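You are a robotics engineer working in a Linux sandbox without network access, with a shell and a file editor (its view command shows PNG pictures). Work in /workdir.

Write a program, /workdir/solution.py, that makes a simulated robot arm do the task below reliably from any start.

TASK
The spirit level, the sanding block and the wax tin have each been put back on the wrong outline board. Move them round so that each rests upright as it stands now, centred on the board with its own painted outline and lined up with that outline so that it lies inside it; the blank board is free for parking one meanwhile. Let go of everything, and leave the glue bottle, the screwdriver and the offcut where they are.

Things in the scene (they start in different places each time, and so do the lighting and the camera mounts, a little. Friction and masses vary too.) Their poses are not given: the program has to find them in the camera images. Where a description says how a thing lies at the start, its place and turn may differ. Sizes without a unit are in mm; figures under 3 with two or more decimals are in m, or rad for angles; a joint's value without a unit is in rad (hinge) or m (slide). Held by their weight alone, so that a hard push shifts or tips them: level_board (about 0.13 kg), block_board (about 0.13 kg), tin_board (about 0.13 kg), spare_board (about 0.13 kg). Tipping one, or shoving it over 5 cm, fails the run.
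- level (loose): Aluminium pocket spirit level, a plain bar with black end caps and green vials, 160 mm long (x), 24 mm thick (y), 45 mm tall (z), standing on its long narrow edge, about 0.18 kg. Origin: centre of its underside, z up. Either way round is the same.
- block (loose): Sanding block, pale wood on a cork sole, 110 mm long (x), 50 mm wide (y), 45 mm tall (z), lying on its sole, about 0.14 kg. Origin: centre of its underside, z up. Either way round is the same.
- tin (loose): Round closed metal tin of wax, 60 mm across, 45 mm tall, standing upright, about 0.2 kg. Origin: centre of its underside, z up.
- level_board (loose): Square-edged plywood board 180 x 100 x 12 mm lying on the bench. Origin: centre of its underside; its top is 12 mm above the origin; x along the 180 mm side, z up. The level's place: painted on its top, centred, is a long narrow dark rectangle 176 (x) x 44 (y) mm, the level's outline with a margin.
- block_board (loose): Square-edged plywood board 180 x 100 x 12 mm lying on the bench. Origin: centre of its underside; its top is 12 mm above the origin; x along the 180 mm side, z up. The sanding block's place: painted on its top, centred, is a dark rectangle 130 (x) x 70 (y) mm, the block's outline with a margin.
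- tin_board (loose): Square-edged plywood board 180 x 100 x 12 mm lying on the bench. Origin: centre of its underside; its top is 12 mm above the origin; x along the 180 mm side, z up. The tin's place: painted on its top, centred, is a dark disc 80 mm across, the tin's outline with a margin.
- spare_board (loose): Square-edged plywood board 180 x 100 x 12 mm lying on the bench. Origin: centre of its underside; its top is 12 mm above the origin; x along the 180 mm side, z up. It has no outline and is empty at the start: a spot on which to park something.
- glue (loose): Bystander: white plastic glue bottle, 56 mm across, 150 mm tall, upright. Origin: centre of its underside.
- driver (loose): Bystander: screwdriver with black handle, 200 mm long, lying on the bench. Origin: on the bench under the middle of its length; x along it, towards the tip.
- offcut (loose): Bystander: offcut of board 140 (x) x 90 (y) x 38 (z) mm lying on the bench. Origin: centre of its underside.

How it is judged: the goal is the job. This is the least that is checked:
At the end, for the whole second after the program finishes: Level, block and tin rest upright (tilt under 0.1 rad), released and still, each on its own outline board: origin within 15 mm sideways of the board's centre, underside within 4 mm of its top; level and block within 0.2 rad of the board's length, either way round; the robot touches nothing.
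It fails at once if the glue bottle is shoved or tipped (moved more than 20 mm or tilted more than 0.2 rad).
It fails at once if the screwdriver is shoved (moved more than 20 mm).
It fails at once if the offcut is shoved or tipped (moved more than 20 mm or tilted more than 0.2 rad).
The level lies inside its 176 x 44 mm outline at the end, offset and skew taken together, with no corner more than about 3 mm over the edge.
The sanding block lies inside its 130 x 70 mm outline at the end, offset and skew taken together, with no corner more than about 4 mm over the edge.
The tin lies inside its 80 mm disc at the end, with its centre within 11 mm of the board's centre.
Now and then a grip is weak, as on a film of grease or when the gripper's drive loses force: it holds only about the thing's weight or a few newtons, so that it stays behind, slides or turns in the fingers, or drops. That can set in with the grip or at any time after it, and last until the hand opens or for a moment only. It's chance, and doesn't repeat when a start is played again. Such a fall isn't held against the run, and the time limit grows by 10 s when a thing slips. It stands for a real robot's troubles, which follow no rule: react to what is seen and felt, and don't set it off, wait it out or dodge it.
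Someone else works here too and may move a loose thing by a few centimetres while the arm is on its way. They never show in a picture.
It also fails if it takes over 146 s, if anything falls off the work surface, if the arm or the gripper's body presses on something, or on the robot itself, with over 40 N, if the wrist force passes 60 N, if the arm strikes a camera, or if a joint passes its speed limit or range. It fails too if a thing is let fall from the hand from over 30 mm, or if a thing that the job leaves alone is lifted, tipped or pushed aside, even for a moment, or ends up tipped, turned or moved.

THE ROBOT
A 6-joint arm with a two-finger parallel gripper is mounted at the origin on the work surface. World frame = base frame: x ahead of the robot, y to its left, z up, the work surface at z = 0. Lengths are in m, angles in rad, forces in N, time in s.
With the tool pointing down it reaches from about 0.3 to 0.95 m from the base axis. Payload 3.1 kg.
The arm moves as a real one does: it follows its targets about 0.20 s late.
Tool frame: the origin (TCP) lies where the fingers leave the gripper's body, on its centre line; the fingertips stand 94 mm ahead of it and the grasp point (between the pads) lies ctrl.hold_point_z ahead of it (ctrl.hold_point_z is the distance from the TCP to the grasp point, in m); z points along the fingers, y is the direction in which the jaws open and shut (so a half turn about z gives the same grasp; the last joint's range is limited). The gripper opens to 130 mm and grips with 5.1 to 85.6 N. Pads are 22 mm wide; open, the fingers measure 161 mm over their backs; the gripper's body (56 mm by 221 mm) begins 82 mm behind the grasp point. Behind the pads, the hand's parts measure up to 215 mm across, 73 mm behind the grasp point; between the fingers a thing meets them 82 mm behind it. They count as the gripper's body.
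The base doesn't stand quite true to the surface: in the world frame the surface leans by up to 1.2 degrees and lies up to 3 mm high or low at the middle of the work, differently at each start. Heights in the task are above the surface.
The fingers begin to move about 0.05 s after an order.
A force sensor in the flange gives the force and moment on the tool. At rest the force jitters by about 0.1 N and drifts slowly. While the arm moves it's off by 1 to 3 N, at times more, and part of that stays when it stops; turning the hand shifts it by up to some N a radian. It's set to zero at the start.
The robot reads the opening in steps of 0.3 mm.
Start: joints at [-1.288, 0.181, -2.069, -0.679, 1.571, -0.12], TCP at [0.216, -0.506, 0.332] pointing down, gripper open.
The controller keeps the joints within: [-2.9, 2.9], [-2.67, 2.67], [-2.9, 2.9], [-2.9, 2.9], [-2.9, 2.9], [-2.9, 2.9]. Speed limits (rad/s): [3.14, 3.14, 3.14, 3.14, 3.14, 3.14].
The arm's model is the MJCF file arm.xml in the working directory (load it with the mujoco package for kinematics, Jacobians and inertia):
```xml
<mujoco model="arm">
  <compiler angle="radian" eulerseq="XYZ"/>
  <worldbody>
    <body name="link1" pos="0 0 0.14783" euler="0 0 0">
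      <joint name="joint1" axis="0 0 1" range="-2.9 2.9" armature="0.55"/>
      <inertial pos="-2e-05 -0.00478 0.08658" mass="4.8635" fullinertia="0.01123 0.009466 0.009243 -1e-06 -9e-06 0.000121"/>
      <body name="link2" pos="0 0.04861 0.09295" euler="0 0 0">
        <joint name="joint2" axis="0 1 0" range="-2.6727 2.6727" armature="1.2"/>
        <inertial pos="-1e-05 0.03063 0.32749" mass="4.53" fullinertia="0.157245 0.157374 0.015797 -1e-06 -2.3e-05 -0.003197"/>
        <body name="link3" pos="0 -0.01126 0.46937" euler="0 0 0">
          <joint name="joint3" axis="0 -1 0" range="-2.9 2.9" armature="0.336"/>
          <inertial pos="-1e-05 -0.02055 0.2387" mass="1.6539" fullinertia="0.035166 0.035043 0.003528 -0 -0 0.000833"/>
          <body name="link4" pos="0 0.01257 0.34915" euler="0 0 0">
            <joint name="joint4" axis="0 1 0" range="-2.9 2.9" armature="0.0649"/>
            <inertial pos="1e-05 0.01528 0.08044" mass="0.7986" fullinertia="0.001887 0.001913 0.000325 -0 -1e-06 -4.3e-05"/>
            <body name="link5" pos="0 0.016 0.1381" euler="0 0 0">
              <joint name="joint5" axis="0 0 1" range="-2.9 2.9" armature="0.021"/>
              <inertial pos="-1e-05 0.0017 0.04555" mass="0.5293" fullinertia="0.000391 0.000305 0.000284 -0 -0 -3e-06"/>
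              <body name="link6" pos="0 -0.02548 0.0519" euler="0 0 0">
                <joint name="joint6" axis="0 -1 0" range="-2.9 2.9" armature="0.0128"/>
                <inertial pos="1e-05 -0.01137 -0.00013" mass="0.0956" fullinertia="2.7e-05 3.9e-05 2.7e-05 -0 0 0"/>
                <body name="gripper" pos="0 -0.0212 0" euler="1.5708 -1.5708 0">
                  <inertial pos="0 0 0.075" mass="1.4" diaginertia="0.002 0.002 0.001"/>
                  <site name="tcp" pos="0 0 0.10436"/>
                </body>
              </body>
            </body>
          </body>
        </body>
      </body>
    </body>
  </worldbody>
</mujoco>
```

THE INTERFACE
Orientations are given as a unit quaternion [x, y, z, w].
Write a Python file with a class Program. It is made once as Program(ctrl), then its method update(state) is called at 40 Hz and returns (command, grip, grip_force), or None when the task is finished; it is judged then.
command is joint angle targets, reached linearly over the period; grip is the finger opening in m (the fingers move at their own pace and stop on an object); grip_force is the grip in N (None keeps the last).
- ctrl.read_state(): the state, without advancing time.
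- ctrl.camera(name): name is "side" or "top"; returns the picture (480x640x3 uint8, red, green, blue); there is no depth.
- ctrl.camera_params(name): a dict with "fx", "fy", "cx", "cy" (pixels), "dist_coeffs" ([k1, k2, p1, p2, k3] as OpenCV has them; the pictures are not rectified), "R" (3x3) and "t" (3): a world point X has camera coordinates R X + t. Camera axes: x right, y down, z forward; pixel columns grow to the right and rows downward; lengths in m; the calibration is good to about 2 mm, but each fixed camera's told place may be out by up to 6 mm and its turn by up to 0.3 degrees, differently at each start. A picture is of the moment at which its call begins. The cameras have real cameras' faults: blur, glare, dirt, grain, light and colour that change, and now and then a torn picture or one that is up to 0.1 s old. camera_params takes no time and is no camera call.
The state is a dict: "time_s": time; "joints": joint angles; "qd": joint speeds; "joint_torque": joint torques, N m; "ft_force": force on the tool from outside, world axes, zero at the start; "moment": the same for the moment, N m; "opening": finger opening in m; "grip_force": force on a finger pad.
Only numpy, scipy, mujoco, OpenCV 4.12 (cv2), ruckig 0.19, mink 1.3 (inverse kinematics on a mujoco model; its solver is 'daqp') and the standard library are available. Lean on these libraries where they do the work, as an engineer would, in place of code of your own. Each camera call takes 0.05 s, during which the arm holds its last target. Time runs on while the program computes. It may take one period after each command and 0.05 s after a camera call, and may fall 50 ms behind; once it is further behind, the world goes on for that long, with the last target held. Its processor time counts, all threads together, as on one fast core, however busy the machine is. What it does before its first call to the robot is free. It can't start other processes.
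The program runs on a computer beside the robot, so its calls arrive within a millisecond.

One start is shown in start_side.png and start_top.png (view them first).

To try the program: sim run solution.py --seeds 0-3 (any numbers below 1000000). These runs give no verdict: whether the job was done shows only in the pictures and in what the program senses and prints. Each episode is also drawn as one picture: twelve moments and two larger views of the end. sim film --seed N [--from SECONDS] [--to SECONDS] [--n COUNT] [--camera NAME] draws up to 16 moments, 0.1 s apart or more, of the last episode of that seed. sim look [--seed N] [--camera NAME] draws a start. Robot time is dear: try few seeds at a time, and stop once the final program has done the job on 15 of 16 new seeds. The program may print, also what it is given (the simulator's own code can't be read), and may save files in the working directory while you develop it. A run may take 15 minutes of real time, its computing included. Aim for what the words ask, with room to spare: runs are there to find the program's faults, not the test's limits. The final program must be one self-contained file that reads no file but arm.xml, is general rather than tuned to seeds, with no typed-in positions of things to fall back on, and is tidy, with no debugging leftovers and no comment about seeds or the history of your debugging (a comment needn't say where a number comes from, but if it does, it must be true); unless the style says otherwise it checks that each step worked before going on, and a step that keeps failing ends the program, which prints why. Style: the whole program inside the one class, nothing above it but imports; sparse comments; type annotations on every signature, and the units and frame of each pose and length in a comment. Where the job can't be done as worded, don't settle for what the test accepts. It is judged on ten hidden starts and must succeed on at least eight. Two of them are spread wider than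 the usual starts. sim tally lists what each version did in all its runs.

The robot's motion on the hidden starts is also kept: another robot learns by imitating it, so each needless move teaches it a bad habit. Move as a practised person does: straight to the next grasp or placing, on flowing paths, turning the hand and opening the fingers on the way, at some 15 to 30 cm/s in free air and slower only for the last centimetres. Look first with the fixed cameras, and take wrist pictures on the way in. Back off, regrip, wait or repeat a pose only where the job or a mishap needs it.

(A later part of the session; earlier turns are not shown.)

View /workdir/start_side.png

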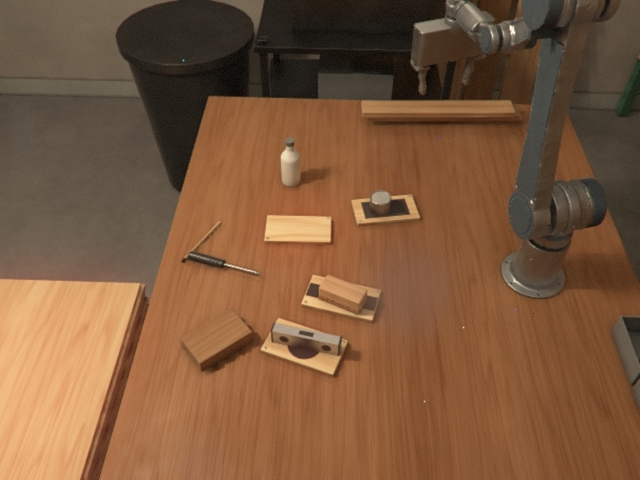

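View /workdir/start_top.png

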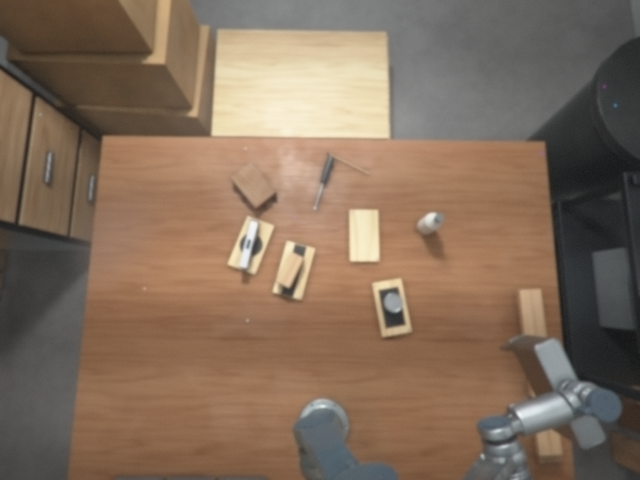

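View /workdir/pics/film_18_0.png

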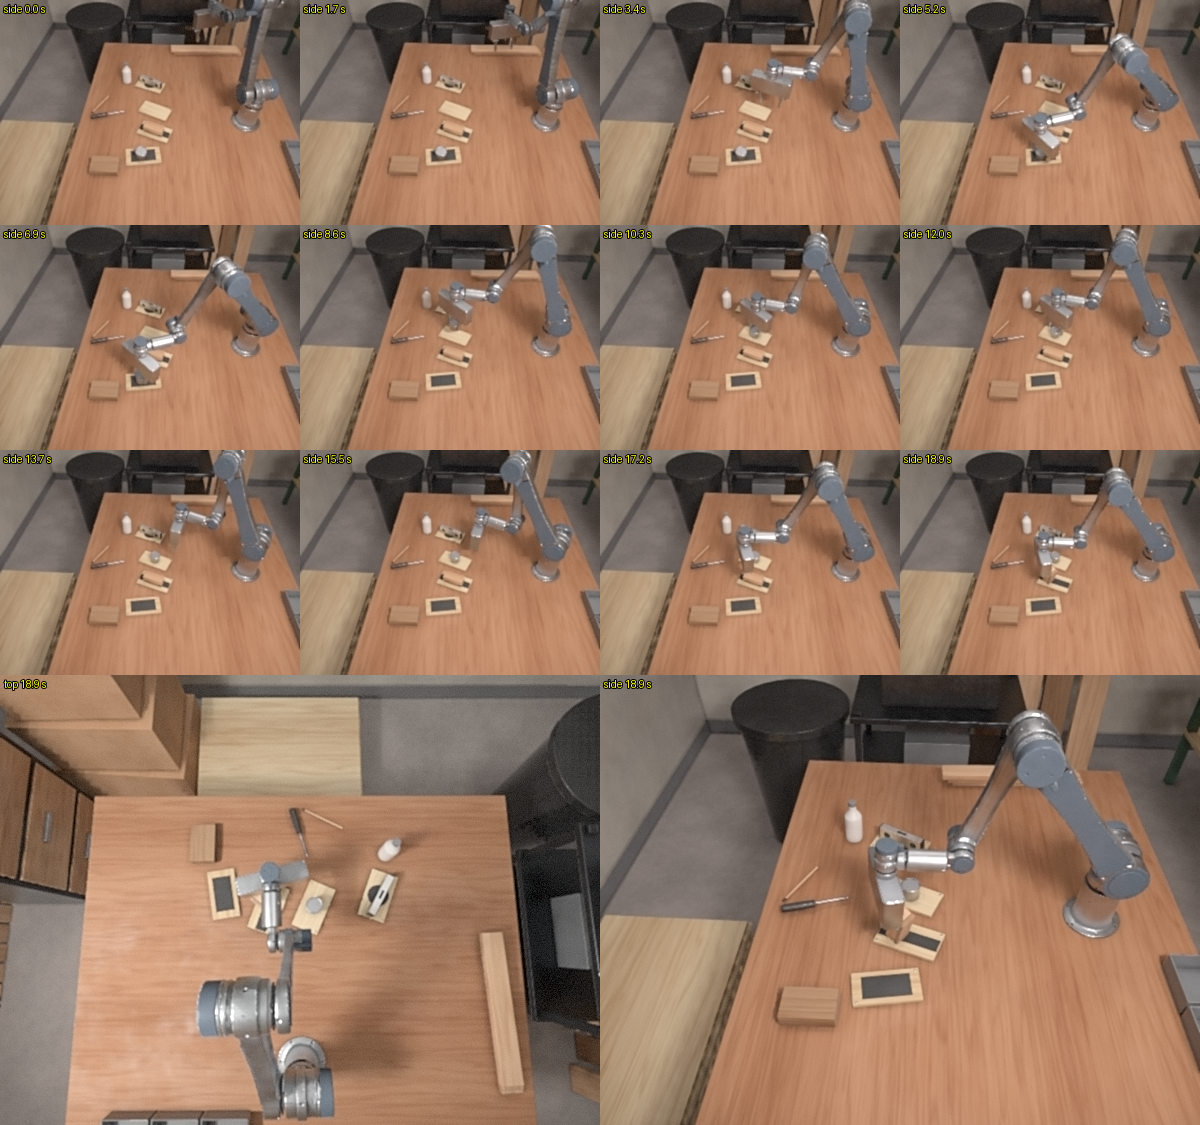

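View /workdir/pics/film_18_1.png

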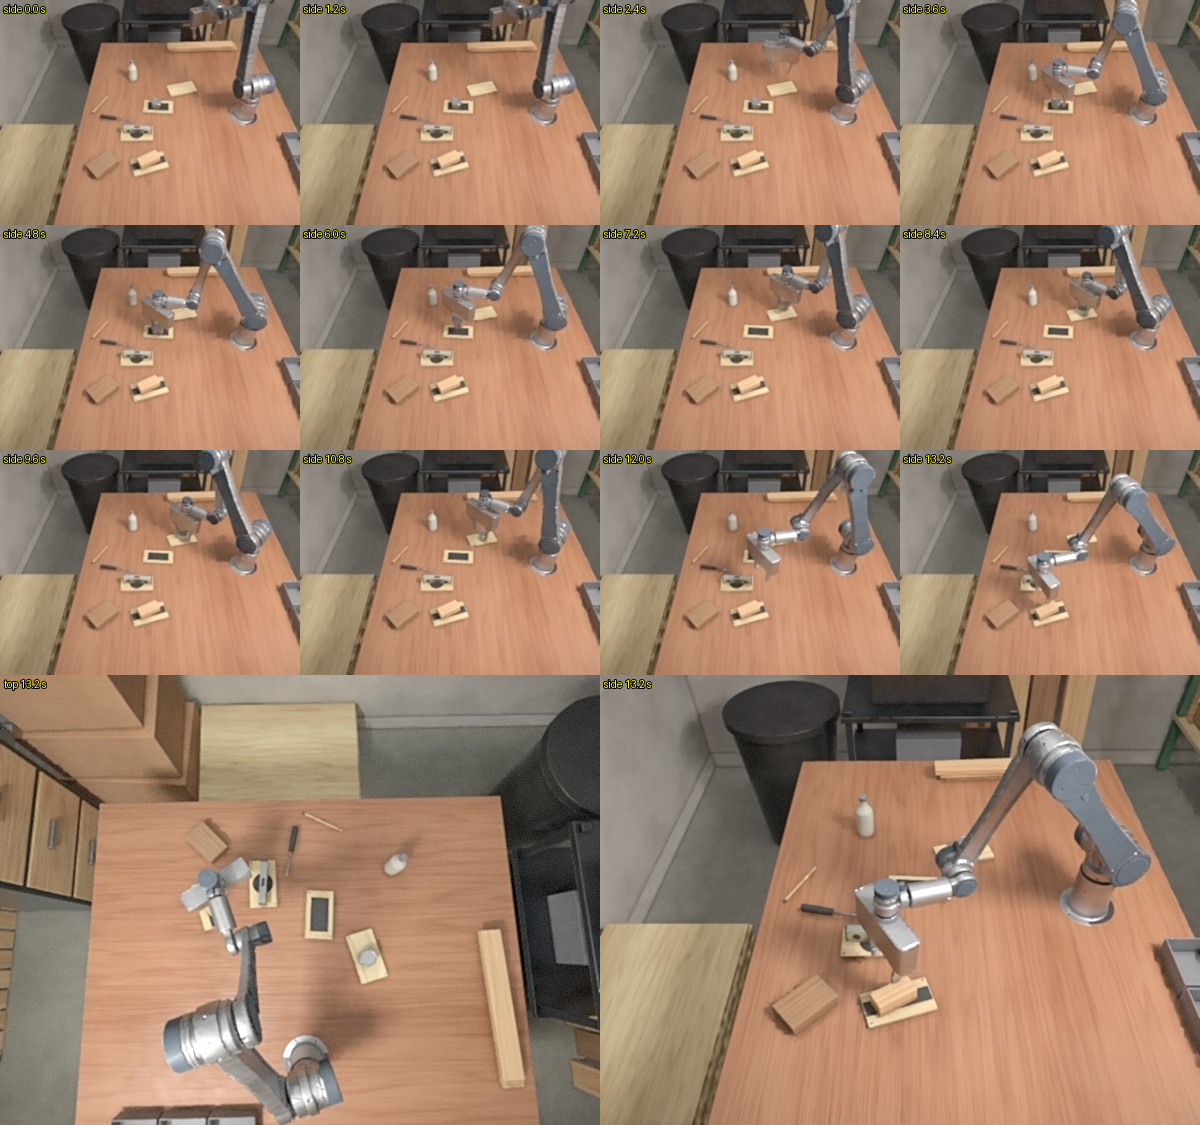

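```bash
cd /workdir; cat > dev/offl.py <<'E'
import sys,pickle,numpy as np
sys.path.insert(0,'dev')
from exp import Program
d=pickle.load(open('data/s1.pkl','rb'))
class C:
    hold_point_z=.0821;t=0;q=d['state']['joints']
    def camera_params(s,n): return d[n+'_p']
    def camera(s,n): s.t+=.05; return d[n][0]
    def read_state(s): return dict(d['state'],time_s=s.t,joints=s.q)
c=C();p=Program(c)
for i in range(560):
    c.q=p.update(c.read_state())[0];c.t+=.025
    if i>400 and i%5==0: print(round(c.t,2),p.tag,p.cur().round(3),p.goal.round(3),p.grasp_pose(c.q).round(3))
E
python dev/offl.py
```

```text
10.95 pick block [ 0.401 -0.091  0.125 -2.409] [ 0.561  0.347  0.125 -2.634] [ 0.401 -0.091  0.125 -2.409]
11.08 pick block [ 0.413 -0.057  0.125 -2.426] [ 0.561  0.347  0.125 -2.634] [ 0.413 -0.057  0.125 -2.426]
11.2 pick block [ 0.426 -0.024  0.125 -2.444] [ 0.561  0.347  0.125 -2.634] [ 0.426 -0.024  0.125 -2.444]
11.33 pick block [ 0.438  0.01   0.125 -2.461] [ 0.561  0.347  0.125 -2.634] [ 0.438  0.01   0.125 -2.461]
11.5 pick block [ 0.455  0.057  0.125 -2.485] [ 0.561  0.347  0.125 -2.634] [ 0.455  0.057  0.125 -2.485]
11.63 pick block [ 0.468  0.091  0.125 -2.503] [ 0.561  0.347  0.125 -2.634] [ 0.468  0.091  0.125 -2.503]
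11.75 pick block [ 0.48   0.125  0.125 -2.52 ] [ 0.561  0.347  0.125 -2.634] [ 0.48   0.125  0.125 -2.52 ]
11.88 pick block [ 0.492  0.159  0.125 -2.537] [ 0.561  0.347  0.125 -2.634] [ 0.492  0.159  0.125 -2.537]
12.0 pick block [ 0.505  0.192  0.125 -2.555] [ 0.561  0.347  0.125 -2.634] [ 0.505  0.192  0.125 -2.555]
12.18 pick block [ 0.522  0.24   0.125 -2.579] [ 0.561  0.347  0.125 -2.634] [ 0.522  0.24   0.125 -2.579]
12.3 pick block [ 0.534  0.273  0.125 -2.596] [ 0.561  0.347  0.125 -2.634] [ 0.542  0.249  0.125 -2.581]
12.43 pick block [ 0.546  0.306  0.125 -2.613] [ 0.561  0.347  0.125 -2.634] [ 0.562  0.257  0.125 -2.581]
12.65 pick block down [ 0.557  0.341  0.122 -2.627] [ 0.561  0.347  0.038 -2.634] [ 0.582  0.268  0.122 -2.576]
12.78 pick block down [ 0.558  0.346  0.107 -2.628] [ 0.561  0.347  0.038 -2.634] [ 0.584  0.269  0.107 -2.575]
12.9 pick block down [ 0.559  0.347  0.083 -2.629] [ 0.561  0.347  0.038 -2.634] [ 0.585  0.269  0.083 -2.576]
13.03 pick block down [ 0.559  0.347  0.059 -2.631] [ 0.561  0.347  0.038 -2.634] [ 0.585  0.268  0.059 -2.577]
13.15 pick block down [ 0.56   0.347  0.043 -2.632] [ 0.561  0.347  0.038 -2.634] [ 0.586  0.268  0.043 -2.578]
13.28 pick block down [ 0.561  0.347  0.038 -2.633] [ 0.561  0.347  0.038 -2.634] [ 0.587  0.268  0.038 -2.579]
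13.4 pick block down [ 0.561  0.347  0.038 -2.634] [ 0.561  0.347  0.038 -2.634] [ 0.587  0.267  0.038 -2.58 ]
13.53 pick block down [ 0.561  0.347  0.038 -2.634] [ 0.561  0.347  0.038 -2.634] [ 0.587  0.267  0.038 -2.58 ]
13.65 pick block down [ 0.561  0.347  0.038 -2.634] [ 0.561  0.347  0.038 -2.634] [ 0.587  0.267  0.038 -2.58 ]
13.78 pick block down [ 0.561  0.347  0.038 -2.634] [ 0.561  0.347  0.038 -2.634] [ 0.587  0.267  0.038 -2.58 ]
13.9 pick block down [ 0.561  0.347  0.038 -2.634] [ 0.561  0.347  0.038 -2.634] [ 0.587  0.267  0.038 -2.58 ]
14.03 close [ 0.561  0.347  0.038 -2.634] [ 0.561  0.347  0.038 -2.634] [ 0.587  0.267  0.038 -2.58 ]
14.15 close [ 0.561  0.347  0.038 -2.634] [ 0.561  0.347  0.038 -2.634] [ 0.587  0.267  0.038 -2.58 ]
14.28 close [ 0.561  0.347  0.038 -2.634] [ 0.561  0.347  0.038 -2.634] [ 0.587  0.267  0.038 -2.58 ]
14.4 close [ 0.561  0.347  0.038 -2.634] [ 0.561  0.347  0.038 -2.634] [ 0.587  0.267  0.038 -2.58 ]
14.53 close [ 0.561  0.347  0.038 -2.634] [ 0.561  0.347  0.038 -2.634] [ 0.587  0.267  0.038 -2.58 ]
14.65 close [ 0.561  0.347  0.038 -2.634] [ 0.561  0.347  0.038 -2.634] [ 0.587  0.267  0.038 -2.58 ]
14.78 close [ 0.561  0.347  0.038 -2.634] [ 0.561  0.347  0.038 -2.634] [ 0.587  0.267  0.038 -2.58 ]
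15.0 place block [ 0.561  0.347  0.045 -2.634] [ 0.561  0.347  0.125 -2.634] [ 0.587  0.267  0.045 -2.58 ]
```

```bash
cd /workdir; sed -i 's/self.goal\[3\]+=(yaw.*/self.goal[3]=yaw/; s/,\.8 if k==/,-.9 if k==/g' dev/exp.py; time sim run dev/exp.py --seeds 0-2
cat > dev/pl.py <<'E'
import pickle,sys,numpy as np
d=pickle.load(open(sys.argv[1],'rb'));a,b=map(float,sys.argv[2:4]);st=int(sys.argv[4])
np.set_printoptions(suppress=True,linewidth=200)
for s,now,q,p,m,g,tag in [r for r in d['rec'] if a<=r[1]<=b][::st]:
    print(f"{s['time_s']:.3f} {now:.3f} {tag:16s}",(p*1e3).round(1),(m*1e3).round(1),s['ft_force'].round(1),round(s['opening']*1e3,1),round(s['grip_force'],1))
E
python dev/pl.py data/e0.pkl 2 13 3; python -c "import matplotlib"
```

```text
seed 0: ran (40.61 s, 0.86 s of it while the program computed)
  peaks (forces smoothed over 0.04 s; joint_speed as a share of its limit): {'wrist_N': 17.12, 'joint_speed': 0.28}
seed 1: ran (41.07 s, 0.82 s of it while the program computed)
  peaks (forces smoothed over 0.04 s; joint_speed as a share of its limit): {'wrist_N': 19.18, 'joint_speed': 0.29}
seed 2: ran (42.09 s, 0.82 s of it while the program computed)
  peaks (forces smoothed over 0.04 s; joint_speed as a share of its limit): {'wrist_N': 18.26, 'joint_speed': 0.33}
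seed 0 drawn, picture: /workdir/pics/film_21_0.png
seed 1 drawn, picture: /workdir/pics/film_21_1.png
seed 2 drawn, picture: /workdir/pics/film_21_2.png
3 run
2.008 2.008 pick tin         [  308.6  -311.    125.  -1102. ] [  279.1  -372.8   139.1 -1127. ] [-2.4 -1.8 -0.8] 99.9 0.0
2.083 2.083 pick tin         [  318.3  -290.7   125.  -1095.2] [  290.1  -351.3   132.2 -1120.4] [-0.9 -0.4 -0.8] 99.9 0.0
2.158 2.158 pick tin         [  328.1  -270.5   125.  -1088.4] [  300.1  -330.6   128.3 -1113.1] [-1.3  0.2 -0.7] 99.9 0.0
2.233 2.233 pick tin         [  337.8  -250.2   125.  -1081.6] [  310.3  -309.6   125.4 -1105. ] [-1.2  0.5 -0.4] 99.9 0.0
2.308 2.308 pick tin         [  347.6  -230.    125.  -1074.8] [  320.3  -288.8   124.  -1096.8] [-0.3  0.7  0.7] 99.9 0.0
2.383 2.433 pick tin         [  363.8  -196.2   125.  -1063.5] [  329.9  -268.6   123.5 -1090.2] [-1.3 -0.4 -0.9] 99.9 0.0
2.508 2.508 pick tin         [  373.6  -176.    125.  -1056.7] [  344.4  -237.6   123.1 -1080.6] [-1.7 -1.3 -0.7] 99.9 0.0
2.583 2.583 pick tin         [  383.3  -155.7   125.  -1049.9] [  353.6  -218.4   123.1 -1075.8] [-0.6 -0.1  0.1] 99.9 0.0
2.658 2.658 pick tin         [  393.1  -135.5   125.  -1043.1] [  364.5  -196.5   123.1 -1066.7] [-1.1 -0.2 -0.1] 99.9 0.0
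2.733 2.733 pick tin         [  402.8  -115.2   125.  -1036.3] [  374.6  -175.4   123.  -1058.4] [-0.2 -0.2 -1.6] 99.9 0.0
2.808 2.808 pick tin         [  412.6   -95.    125.  -1029.6] [  383.8  -154.4   123.  -1051.7] [-0.2  0.5 -0.6] 99.9 0.0
2.883 2.883 pick tin         [  422.3   -74.7   125.  -1022.8] [  393.3  -134.1   123.7 -1044.9] [-0.6 -1.   0.4] 99.9 0.0
2.958 2.958 pick tin         [  432.1   -54.5   125.  -1016. ] [  403.1  -113.9   123.9 -1038.1] [-1.3 -0.1  0.5] 99.9 0.0
3.033 3.083 pick tin         [  448.3   -20.7   125.  -1004.6] [  412.7   -93.8   123.9 -1031.2] [-0.2 -0.8  0.9] 99.9 0.0
3.158 3.158 pick tin         [ 458.1   -0.5  125.  -997.8] [  427.4   -63.    123.9 -1021.4] [-2.  -0.5 -1. ] 99.9 0.0
3.233 3.233 pick tin         [ 467.8   19.8  125.  -991.1] [  437.1   -44.4   123.9 -1016.9] [-0.5 -1.1 -0.9] 99.9 0.0
3.308 3.308 pick tin         [ 477.6   40.   125.  -984.3] [  447.4   -22.5   123.9 -1008.1] [-0.4 -1.4 -0.7] 99.9 0.0
3.383 3.383 pick tin         [ 487.3   60.3  125.  -977.5] [ 457.4   -0.7  123.8 -999.4] [-1.3 -0.2 -0.5] 99.9 0.0
3.458 3.458 pick tin         [ 497.1   80.5  125.  -970.7] [ 467.3   19.8  123.8 -992.7] [-1.4  1.3  0.6] 99.9 0.0
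3.533 3.533 pick tin         [ 506.8  100.8  125.  -963.9] [ 477.    40.1  123.7 -986. ] [-0.7  0.3 -1.4] 99.9 0.0
3.608 3.608 pick tin         [ 516.6  121.   125.  -957.1] [ 486.8   60.3  123.7 -979.1] [-1.7 -0.2 -2.1] 99.9 0.0
3.683 3.733 pick tin         [ 532.8  154.8  125.  -945.8] [ 496.5   80.6  123.6 -972.3] [-1.2 -0.2  0. ] 99.9 0.0
3.808 3.808 pick tin         [ 542.6  175.   125.  -939. ] [ 511.6  111.8  123.5 -962.3] [-1.8 -1.2 -0.9] 99.9 0.0
3.883 3.883 pick tin         [ 552.3  195.3  125.  -932.2] [ 521.9  129.9  123.3 -958. ] [-0.5 -1.  -0.3] 99.9 0.0
3.958 3.958 pick tin         [ 562.1  215.5  125.  -925.4] [ 532.2  151.   123.4 -950.6] [-1.6  0.1 -0.2] 99.9 0.0
4.033 4.033 pick tin         [ 571.8  235.6  125.  -918.6] [ 541.8  173.3  123.2 -942.1] [-2.3 -0.   0.5] 99.9 0.0
4.108 4.108 pick tin         [ 580.6  254.1  125.  -912.4] [ 551.3  194.8  123.2 -933.6] [-1.1 -0.2  0.5] 99.9 0.0
4.183 4.283 pick tin down    [ 593.2  282.9  123.  -905.5] [ 561.   214.9  123.1 -927.1] [-1.5 -0.6 -0.4] 99.9 0.0
4.358 4.358 pick tin down    [ 594.2  288.7  117.3 -904.9] [ 577.9  251.3  122.8 -915.4] [-2.2 -0.8 -0.8] 99.9 0.0
4.433 4.433 pick tin down    [ 594.8  290.9  107.1 -904.2] [ 583.9  264.3  121.5 -912.5] [-1.2  0.4  0.7] 99.9 0.0
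4.508 4.508 pick tin down    [ 595.4  291.2   93.3 -903.6] [ 587.6  276.1  117.8 -908.4] [-1.5  1.6  1.1] 99.9 0.0
4.583 4.583 pick tin down    [ 596.   291.2   78.3 -903. ] [ 589.8  282.7  110.3 -906.4] [-1.4  0.6  0.6] 99.9 0.0
4.658 4.658 pick tin down    [ 596.5  291.2   63.9 -902.4] [ 591.9  286.7  100.4 -905.4] [-1.2  0.1  0.9] 99.9 0.0
4.733 4.733 pick tin down    [ 597.1  291.2   52.2 -901.7] [ 593.3  288.9   88.1 -904.7] [-1.3 -0.2  0.5] 99.9 0.0
4.808 4.808 pick tin down    [ 597.7  291.2   45.  -901.1] [ 595.2  290.4   75.9 -904.2] [-1.9 -0.4  0. ] 99.9 0.0
4.883 4.883 pick tin down    [ 598.2  291.2   42.  -900.5] [ 596.4  291.    64.3 -903.9] [-1.2  0.   0.1] 99.9 0.0
4.958 4.958 pick tin down    [ 598.5  291.2   41.5 -900. ] [ 596.8  291.2   54.8 -903.8] [-1.9  0.2 -0.8] 99.9 0.0
5.033 5.033 pick tin down    [ 598.5  291.2   41.5 -900. ] [ 597.4  291.3   48.8 -902.8] [-1.4 -0.  -0.4] 99.9 0.0
5.108 5.108 pick tin down    [ 598.5  291.2   41.5 -900. ] [ 597.9  291.4   45.4 -901.8] [-2.3 -0.1 -0. ] 99.9 0.0
5.183 5.183 pick tin down    [ 598.5  291.2   41.5 -900. ] [ 598.2  291.5   43.8 -901. ] [-2.  -0.4  0.2] 99.9 0.0
5.258 5.258 pick tin down    [ 598.5  291.2   41.5 -900. ] [ 598.4  291.5   42.9 -900.6] [-1.9 -0.4  0.7] 99.9 0.0
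5.333 5.333 pick tin down    [ 598.5  291.2   41.5 -900. ] [ 598.5  291.5   42.4 -900.3] [-1.9 -0.1  0.4] 99.9 0.0
5.408 5.408 pick tin down    [ 598.5  291.2   41.5 -900. ] [ 598.5  291.5   42.1 -900.1] [-1.9  0.3  0.4] 99.9 0.0
5.483 5.483 pick tin down    [ 598.5  291.2   41.5 -900. ] [ 598.5  291.5   42.  -899.9] [-1.8  0.   0.5] 99.9 0.0
5.558 5.558 close            [ 598.5  291.2   41.5 -900. ] [ 598.5  291.5   41.8 -899.8] [-1.6 -0.1  0.5] 99.9 0.0
5.633 5.633 close            [ 598.5  291.2   41.5 -900. ] [ 598.5  291.5   41.7 -899.8] [-2.  -0.1  0.5] 97.7 0.0
5.708 5.708 close            [ 598.5  291.2   41.5 -900. ] [ 598.4  291.5   41.6 -899.7] [-1.6 -0.2  0.4] 81.5 0.0
5.783 5.783 close            [ 598.5  291.2   41.5 -900. ] [ 598.4  291.2   41.6 -899.7] [-4.3 -1.8 -0.4] 60.2 0.0
5.858 5.858 close            [ 598.5  291.2   41.5 -900. ] [ 598.5  291.3   41.6 -899.7] [-1.3  0.4  0. ] 59.7 25.0
5.933 5.933 close            [ 598.5  291.2   41.5 -900. ] [ 598.5  291.3   41.6 -899.7] [-1.4  0.4 -0.2] 59.7 25.0
6.008 6.008 close            [ 598.5  291.2   41.5 -900. ] [ 598.5  291.2   41.6 -899.7] [-1.6  0.1  0.1] 59.7 25.0
6.083 6.083 close            [ 598.5  291.2   41.5 -900. ] [ 598.5  291.2   41.6 -899.6] [-1.4  0.2 -0.1] 59.7 25.0
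6.158 6.158 close            [ 598.5  291.2   41.5 -900. ] [ 598.5  291.2   41.6 -899.6] [-1.4  0.2  0. ] 59.7 25.0
6.233 6.233 close            [ 598.5  291.2   41.5 -900. ] [ 598.5  291.2   41.6 -899.6] [-1.6  0.1  0.2] 59.7 25.0
6.308 6.308 close            [ 598.5  291.2   41.5 -900. ] [ 598.5  291.3   41.6 -899.6] [-1.6  0.1 -0.2] 59.7 25.0
6.383 6.383 close            [ 598.5  291.2   41.5 -900. ] [ 598.5  291.2   41.6 -899.6] [-1.5  0.2 -0.2] 59.7 25.0
6.458 6.558 place tin        [ 598.5  291.2   43.5 -900. ] [ 598.5  291.2   41.6 -899.6] [-1.5 -0.  -0.2] 59.7 25.0
6.633 6.633 place tin        [ 598.5  291.2   49.3 -900. ] [ 598.5  291.2   41.6 -899.8] [-2.   0.3  0.5] 59.7 25.0
6.708 6.708 place tin        [ 598.5  291.2   59.5 -900. ] [ 598.1  291.1   41.7 -899.9] [-1.2  0.5 -2.8] 59.7 25.0
6.783 6.783 place tin        [ 598.5  291.2   73.3 -900. ] [ 597.2  290.7   44.5 -900. ] [-2.2  0.1 -3.5] 59.7 25.0
6.858 6.858 place tin        [ 598.5  291.2   88.2 -900. ] [ 596.3  290.3   51.2 -900.1] [-2.1  0.1 -3.5] 59.7 25.0
6.933 6.933 place tin        [ 598.5  291.1  102.6 -900. ] [ 596.6  290.4   61.9 -900.1] [-1.5  0.3 -2.5] 59.7 25.0
7.008 7.008 place tin        [ 598.2  289.6  114.3 -900. ] [ 597.2  290.7   74.7 -900. ] [-1.6 -0.4 -2.6] 59.7 25.0
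7.083 7.083 place tin        [ 597.3  284.7  121.6 -900. ] [ 597.4  290.6   87.9 -899.8] [-1.2  0.6 -2.1] 59.7 25.0
7.158 7.158 place tin        [ 595.7  275.9  124.6 -900. ] [ 597.4  289.5  100.1 -899.5] [-0.9  1.6 -0.4] 59.7 25.0
7.233 7.233 place tin        [ 593.4  263.2  125.  -900. ] [ 597.1  286.4  109.8 -899.1] [-2.1  1.8 -3. ] 59.7 25.0
7.308 7.308 place tin        [ 590.4  246.6  125.  -900. ] [ 597.8  280.8  117.9 -898.9] [-0.5  1.5 -0.9] 59.7 25.0
7.383 7.383 place tin        [ 586.8  227.1  125.  -900. ] [ 595.9  270.9  121.6 -898.8] [-0.6  1.7 -1. ] 59.7 25.0
7.458 7.458 place tin        [ 583.1  206.9  125.  -900. ] [ 592.3  257.1  122.3 -898.9] [-1.8  2.3 -2.2] 59.7 25.0
7.583 7.583 place tin        [ 577.   173.2  125.  -900. ] [ 587.9  229.9  123.6 -900.2] [ 0.5  0.8 -2.8] 59.7 25.0
7.658 7.658 place tin        [ 573.3  152.9  125.  -900. ] [ 584.5  212.3  124.  -898.6] [-1.9  1.4 -2.1] 59.7 25.0
7.733 7.733 place tin        [ 569.6  132.7  125.  -900. ] [ 581.1  192.   124.1 -898.8] [-1.8  2.  -1.9] 59.7 25.0
7.808 7.808 place tin        [ 565.9  112.4  125.  -900. ] [ 577.5  171.5  124.3 -898.6] [-0.8  0.8 -2.5] 59.7 25.0
7.883 7.883 place tin        [ 562.2   92.2  125.  -900. ] [ 573.8  151.   124.3 -898.3] [-1.7  1.  -1.2] 59.7 25.0
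7.958 7.958 place tin        [ 558.5   71.9  125.  -900. ] [ 570.1  130.6  124.4 -898. ] [-2.1  0.7 -2. ] 59.7 25.0
8.033 8.033 place tin        [ 554.8   51.7  125.  -900. ] [ 566.4  110.3  124.4 -897.5] [-1.4  0.2 -2.5] 59.7 25.0
8.108 8.108 place tin        [ 551.1   31.4  125.  -900. ] [ 562.6   90.1  124.5 -897. ] [-1.4  0.5 -1.6] 59.7 25.0
8.233 8.233 place tin        [ 545.2   -1.4  125.  -900. ] [ 556.7   56.8  124.5 -898.1] [-1.4  0.  -1.3] 59.7 25.0
8.308 8.308 place tin        [ 542.2  -17.8  125.  -900. ] [ 553.1   38.   124.6 -896.7] [-2.   0.2 -1.8] 59.7 25.0
8.483 8.483 place tin down   [ 539.6  -41.   119.7 -900. ] [ 545.4   -4.5  124.6 -899.6] [-1.4 -0.5 -1.4] 59.7 25.0
8.558 8.558 place tin down   [ 539.3  -44.4  111.  -900. ] [ 543.4  -14.9  123.9 -895.4] [-0.9  3.5 -2.1] 59.7 25.0
8.633 8.633 place tin down   [ 539.   -45.1   98.1 -900. ] [ 542.   -28.9  122.3 -897.9] [-1.6 -0.7 -1.3] 59.7 25.0
8.708 8.708 place tin down   [ 538.6  -45.1   83.3 -900. ] [ 541.1  -37.9  116.5 -900.3] [-1.3 -0.8 -0. ] 59.7 25.0
8.783 8.783 place tin down   [ 538.3  -45.1   69.  -900. ] [ 540.2  -42.6  107.  -900. ] [-0.6 -0.6 -0.8] 59.7 25.0
8.858 8.858 place tin down   [ 538.   -45.1   57.6 -900. ] [ 539.6  -45.2   95.2 -899.6] [-1.9 -0.3 -1.9] 59.7 25.0
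8.933 8.933 place tin down   [ 537.7  -45.1   50.6 -900. ] [ 539.   -46.6   82.6 -899.4] [-3.1 -0.2 -1.8] 59.7 25.0
9.008 9.008 place tin down   [ 537.4  -45.1   47.9 -900. ] [ 538.3  -47.1   70.9 -899.2] [-2.  -0.3 -1.8] 59.7 25.0
9.083 9.083 place tin down   [ 537.2  -45.1   47.5 -900. ] [ 537.8  -46.7   61.7 -899.1] [-2.7 -0.5 -2.1] 59.7 25.0
9.158 9.158 place tin down   [ 537.2  -45.1   47.5 -900. ] [ 537.5  -46.4   55.7 -899. ] [-1.2  0.5 -2.2] 59.7 25.0
9.233 9.233 place tin down   [ 537.2  -45.1   47.5 -900. ] [ 537.5  -46.1   52.2 -898.4] [-2.  0. -2.] 59.7 25.0
9.308 9.308 place tin down   [ 537.2  -45.1   47.5 -900. ] [ 537.5  -45.3   50.3 -897.8] [-1.6 -0.6 -1.6] 59.7 25.0
9.383 9.383 touch            [ 537.2  -45.1   47.4 -900. ] [ 537.5  -45.    49.2 -897.9] [-1.2  0.2 -2. ] 59.7 25.0
9.458 9.458 touch            [ 537.2  -45.1   46.4 -900. ] [ 537.4  -45.4   48.6 -899. ] [-1.7 -0.1 -1.7] 59.7 25.0
9.533 9.533 touch            [ 537.2  -45.1   45.3 -900. ] [ 537.4  -45.    48.  -898.6] [-1.1 -0.4 -2.1] 59.7 25.0
9.608 9.608 touch            [ 537.2  -45.1   44.1 -900. ] [ 537.4  -45.1   47.2 -899.1] [-1.4 -0.6 -1.4] 59.7 25.0
9.683 9.683 touch            [ 537.2  -45.1   43.  -900. ] [ 537.3  -44.9   46.2 -899. ] [-1.6 -0.5 -1.6] 59.7 25.0
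9.758 9.758 touch            [ 537.2  -45.1   41.9 -900. ] [ 537.3  -45.    45.2 -899.3] [-1.5 -0.8 -1.6] 59.7 25.0
9.833 9.833 touch            [ 537.2  -45.1   40.8 -900. ] [ 537.2  -44.9   44.  -899.4] [-1.5 -0.5 -1.2] 59.7 25.0
9.908 9.908 touch            [ 537.2  -45.1   39.6 -900. ] [ 537.2  -44.8   42.9 -899.5] [-1.8 -0.3 -1.1] 59.7 25.0
9.983 9.983 touch            [ 537.2  -45.1   38.5 -900. ] [ 537.2  -44.8   41.8 -899.5] [-1.8 -0.3 -1.3] 59.7 25.0
10.058 10.058 touch            [ 537.2  -45.1   37.4 -900. ] [ 537.2  -44.8   40.7 -899.6] [-1.3  0.6 -1.2] 59.7 25.0
10.133 10.133 touch            [ 537.2  -45.1   36.3 -900. ] [ 537.2  -44.9   39.5 -899.6] [-1.   0.4 -1.6] 59.7 25.0
10.208 10.208 touch            [ 537.2  -45.1   35.1 -900. ] [ 537.2  -44.9   38.4 -899.6] [-1.6  0.3 -1.7] 59.7 25.0
10.283 10.283 hold             [ 537.2  -45.1   34.1 -900. ] [ 537.6  -45.    37.7 -899.4] [-3.   0.1  4.5] 59.7 25.0
10.358 10.358 hold             [ 537.2  -45.1   34.7 -900. ] [ 538.4  -45.3   37.7 -899.6] [-5.1  1.  13.1] 59.7 25.0
10.433 10.433 hold             [ 537.2  -45.1   36.7 -900. ] [ 539.   -45.6   37.7 -903.9] [-4.5  1.7 15. ] 59.7 25.0
10.508 10.508 hold             [ 537.2  -45.1   37.7 -900. ] [ 539.1  -45.7   37.7 -904.8] [-4.3  2.2 14.2] 59.7 25.0
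10.583 10.583 hold             [ 537.2  -45.1   37.8 -900. ] [ 539.   -45.7   37.7 -904.8] [-3.5  1.7 11.9] 59.7 25.0
10.658 10.658 hold             [ 537.2  -45.1   37.8 -900. ] [ 539.   -45.6   37.8 -904.7] [ 1.5 -0.1  6. ] 59.7 25.0
10.733 10.733 hold             [ 537.2  -45.1   37.8 -900. ] [ 538.7  -45.6   37.8 -903.5] [0.5 0.1 5. ] 59.7 25.0
10.808 10.808 hold             [ 537.2  -45.1   37.8 -900. ] [ 538.5  -45.6   37.7 -903.1] [0.3 0.1 5.1] 59.7 25.0
10.883 10.883 open             [ 537.2  -45.1   37.8 -900. ] [ 538.3  -45.5   37.7 -903.1] [0.2 0.2 5.5] 59.7 25.0
10.958 10.958 open             [ 537.2  -45.1   37.8 -900. ] [ 537.2  -45.1   36.9 -903. ] [-1.5  0.5 -1.7] 66.2 0.0
11.033 11.033 open             [ 537.2  -45.1   37.8 -900. ] [ 537.1  -45.    36.8 -902.2] [-1.5 -0.1 -0.1] 82.9 0.0
11.108 11.108 open             [ 537.2  -45.1   37.8 -900. ] [ 537.   -44.9   37.  -901.6] [-1.7  0.  -0.4] 88.6 0.0
11.183 11.183 open             [ 537.2  -45.1   37.8 -900. ] [ 537.   -44.9   37.1 -901. ] [-1.4  0.1 -0.6] 89.6 0.0
11.258 11.258 open             [ 537.2  -45.1   37.8 -900. ] [ 537.1  -44.9   37.4 -900.7] [-1.8 -0.3 -0.4] 89.9 0.0
11.333 11.333 open             [ 537.2  -45.1   37.8 -900. ] [ 537.1  -44.9   37.5 -900.4] [-1.9 -0.  -0.6] 89.9 0.0
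11.408 11.408 open             [ 537.2  -45.1   37.8 -900. ] [ 537.1  -44.9   37.6 -900.2] [-1.7 -0.2 -0.6] 89.9 0.0
11.483 11.483 pick block       [ 537.2  -45.1   37.9 -900. ] [ 537.1  -44.9   37.7 -900.1] [-1.9  0.2 -0.9] 89.9 0.0
11.558 11.558 pick block       [ 537.2  -45.1   39.7 -900. ] [ 537.1  -44.9   37.7 -900. ] [-1.9 -0.  -0.5] 89.9 0.0
11.633 11.633 pick block       [ 537.2  -45.1   45.5 -900. ] [ 537.   -45.    37.9 -900. ] [-2.1 -0.1 -0.3] 89.9 0.0
11.708 11.708 pick block       [ 537.2  -45.1   55.7 -900. ] [ 536.6  -45.    39.3 -900.1] [-1.3  0.  -0.9] 89.9 0.0
11.783 11.783 pick block       [ 537.2  -45.1   69.5 -900. ] [ 535.8  -44.9   42.9 -900.2] [-0.5 -0.3 -1.4] 89.9 0.0
11.858 11.858 pick block       [ 537.2  -45.1   84.4 -900. ] [ 535.5  -44.8   49.8 -900.2] [-2.1 -0.  -1.3] 89.9 0.0
11.933 11.933 pick block       [ 537.2  -45.1   99.2 -900. ] [ 535.8  -44.9   60.  -900.2] [-0.3 -0.2 -1. ] 89.9 0.0
12.008 12.008 pick block       [ 537.2  -44.3  111.7 -897.3] [ 536.1  -45.    72.4 -900.2] [-1.8 -0.8 -1.8] 89.9 0.0
12.083 12.083 pick block       [ 537.2  -40.7  120.2 -885.6] [ 536.4  -45.    85.6 -900. ] [-1.3  0.4 -0.1] 89.9 0.0
12.158 12.158 pick block       [ 537.3  -33.2  124.2 -861.3] [ 536.6  -44.9   98.1 -898.3] [-1.5  0.3 -0.6] 89.9 0.0
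12.233 12.233 pick block       [ 537.4  -21.8  125.  -824.3] [ 536.6  -43.9  108.4 -891.9] [-1.7  0.   0.8] 89.9 0.0
12.308 12.308 pick block       [ 537.5   -6.4  125.  -774.4] [ 536.4  -40.6  115.6 -877. ] [-1.7 -1.6  0.4] 89.9 0.0
12.383 12.383 pick block       [ 537.6   12.3  125.  -713.7] [ 536.6  -31.4  119.8 -848.8] [-2.6 -1.2 -0.1] 89.9 0.0
12.458 12.458 pick block       [ 537.8   32.4  125.  -648.3] [ 536.9  -18.6  122.1 -809.2] [-2.9 -0.6  0.5] 89.9 0.0
12.583 12.583 pick block       [ 538.1   66.   125.  -539.1] [ 537.3    8.2  123.6 -724.5] [-1.9 -0.  -0.4] 89.9 0.0
12.658 12.658 pick block       [ 538.2   84.7  125.  -478.6] [ 537.5   25.7  124.1 -668.5] [-2.2 -1.3 -0.1] 89.9 0.0
12.733 12.833 pick block down  [ 538.3  114.1  123.  -387.3] [ 538.1   44.2  125.1 -607.3] [-3.8 -1.4  0.2] 89.9 0.0
12.908 12.908 pick block down  [ 538.4  120.2  117.3 -374.3] [ 538.3   82.5  126.2 -482.3] [-3.9 -1.6 -0.1] 89.9 0.0
12.983 12.983 pick block down  [ 538.4  122.5  107.1 -370.3] [ 538.4   94.7  124.6 -442.6] [-3.3 -1.8  1.2] 89.9 0.0

real	0m48.646s
user	0m0.028s
sys	0m0.004s
Traceback (most recent call last):
  File "<string>", line 1, in <module>
    import matplotlib
ModuleNotFoundError: No module named 'matplotlib'
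```

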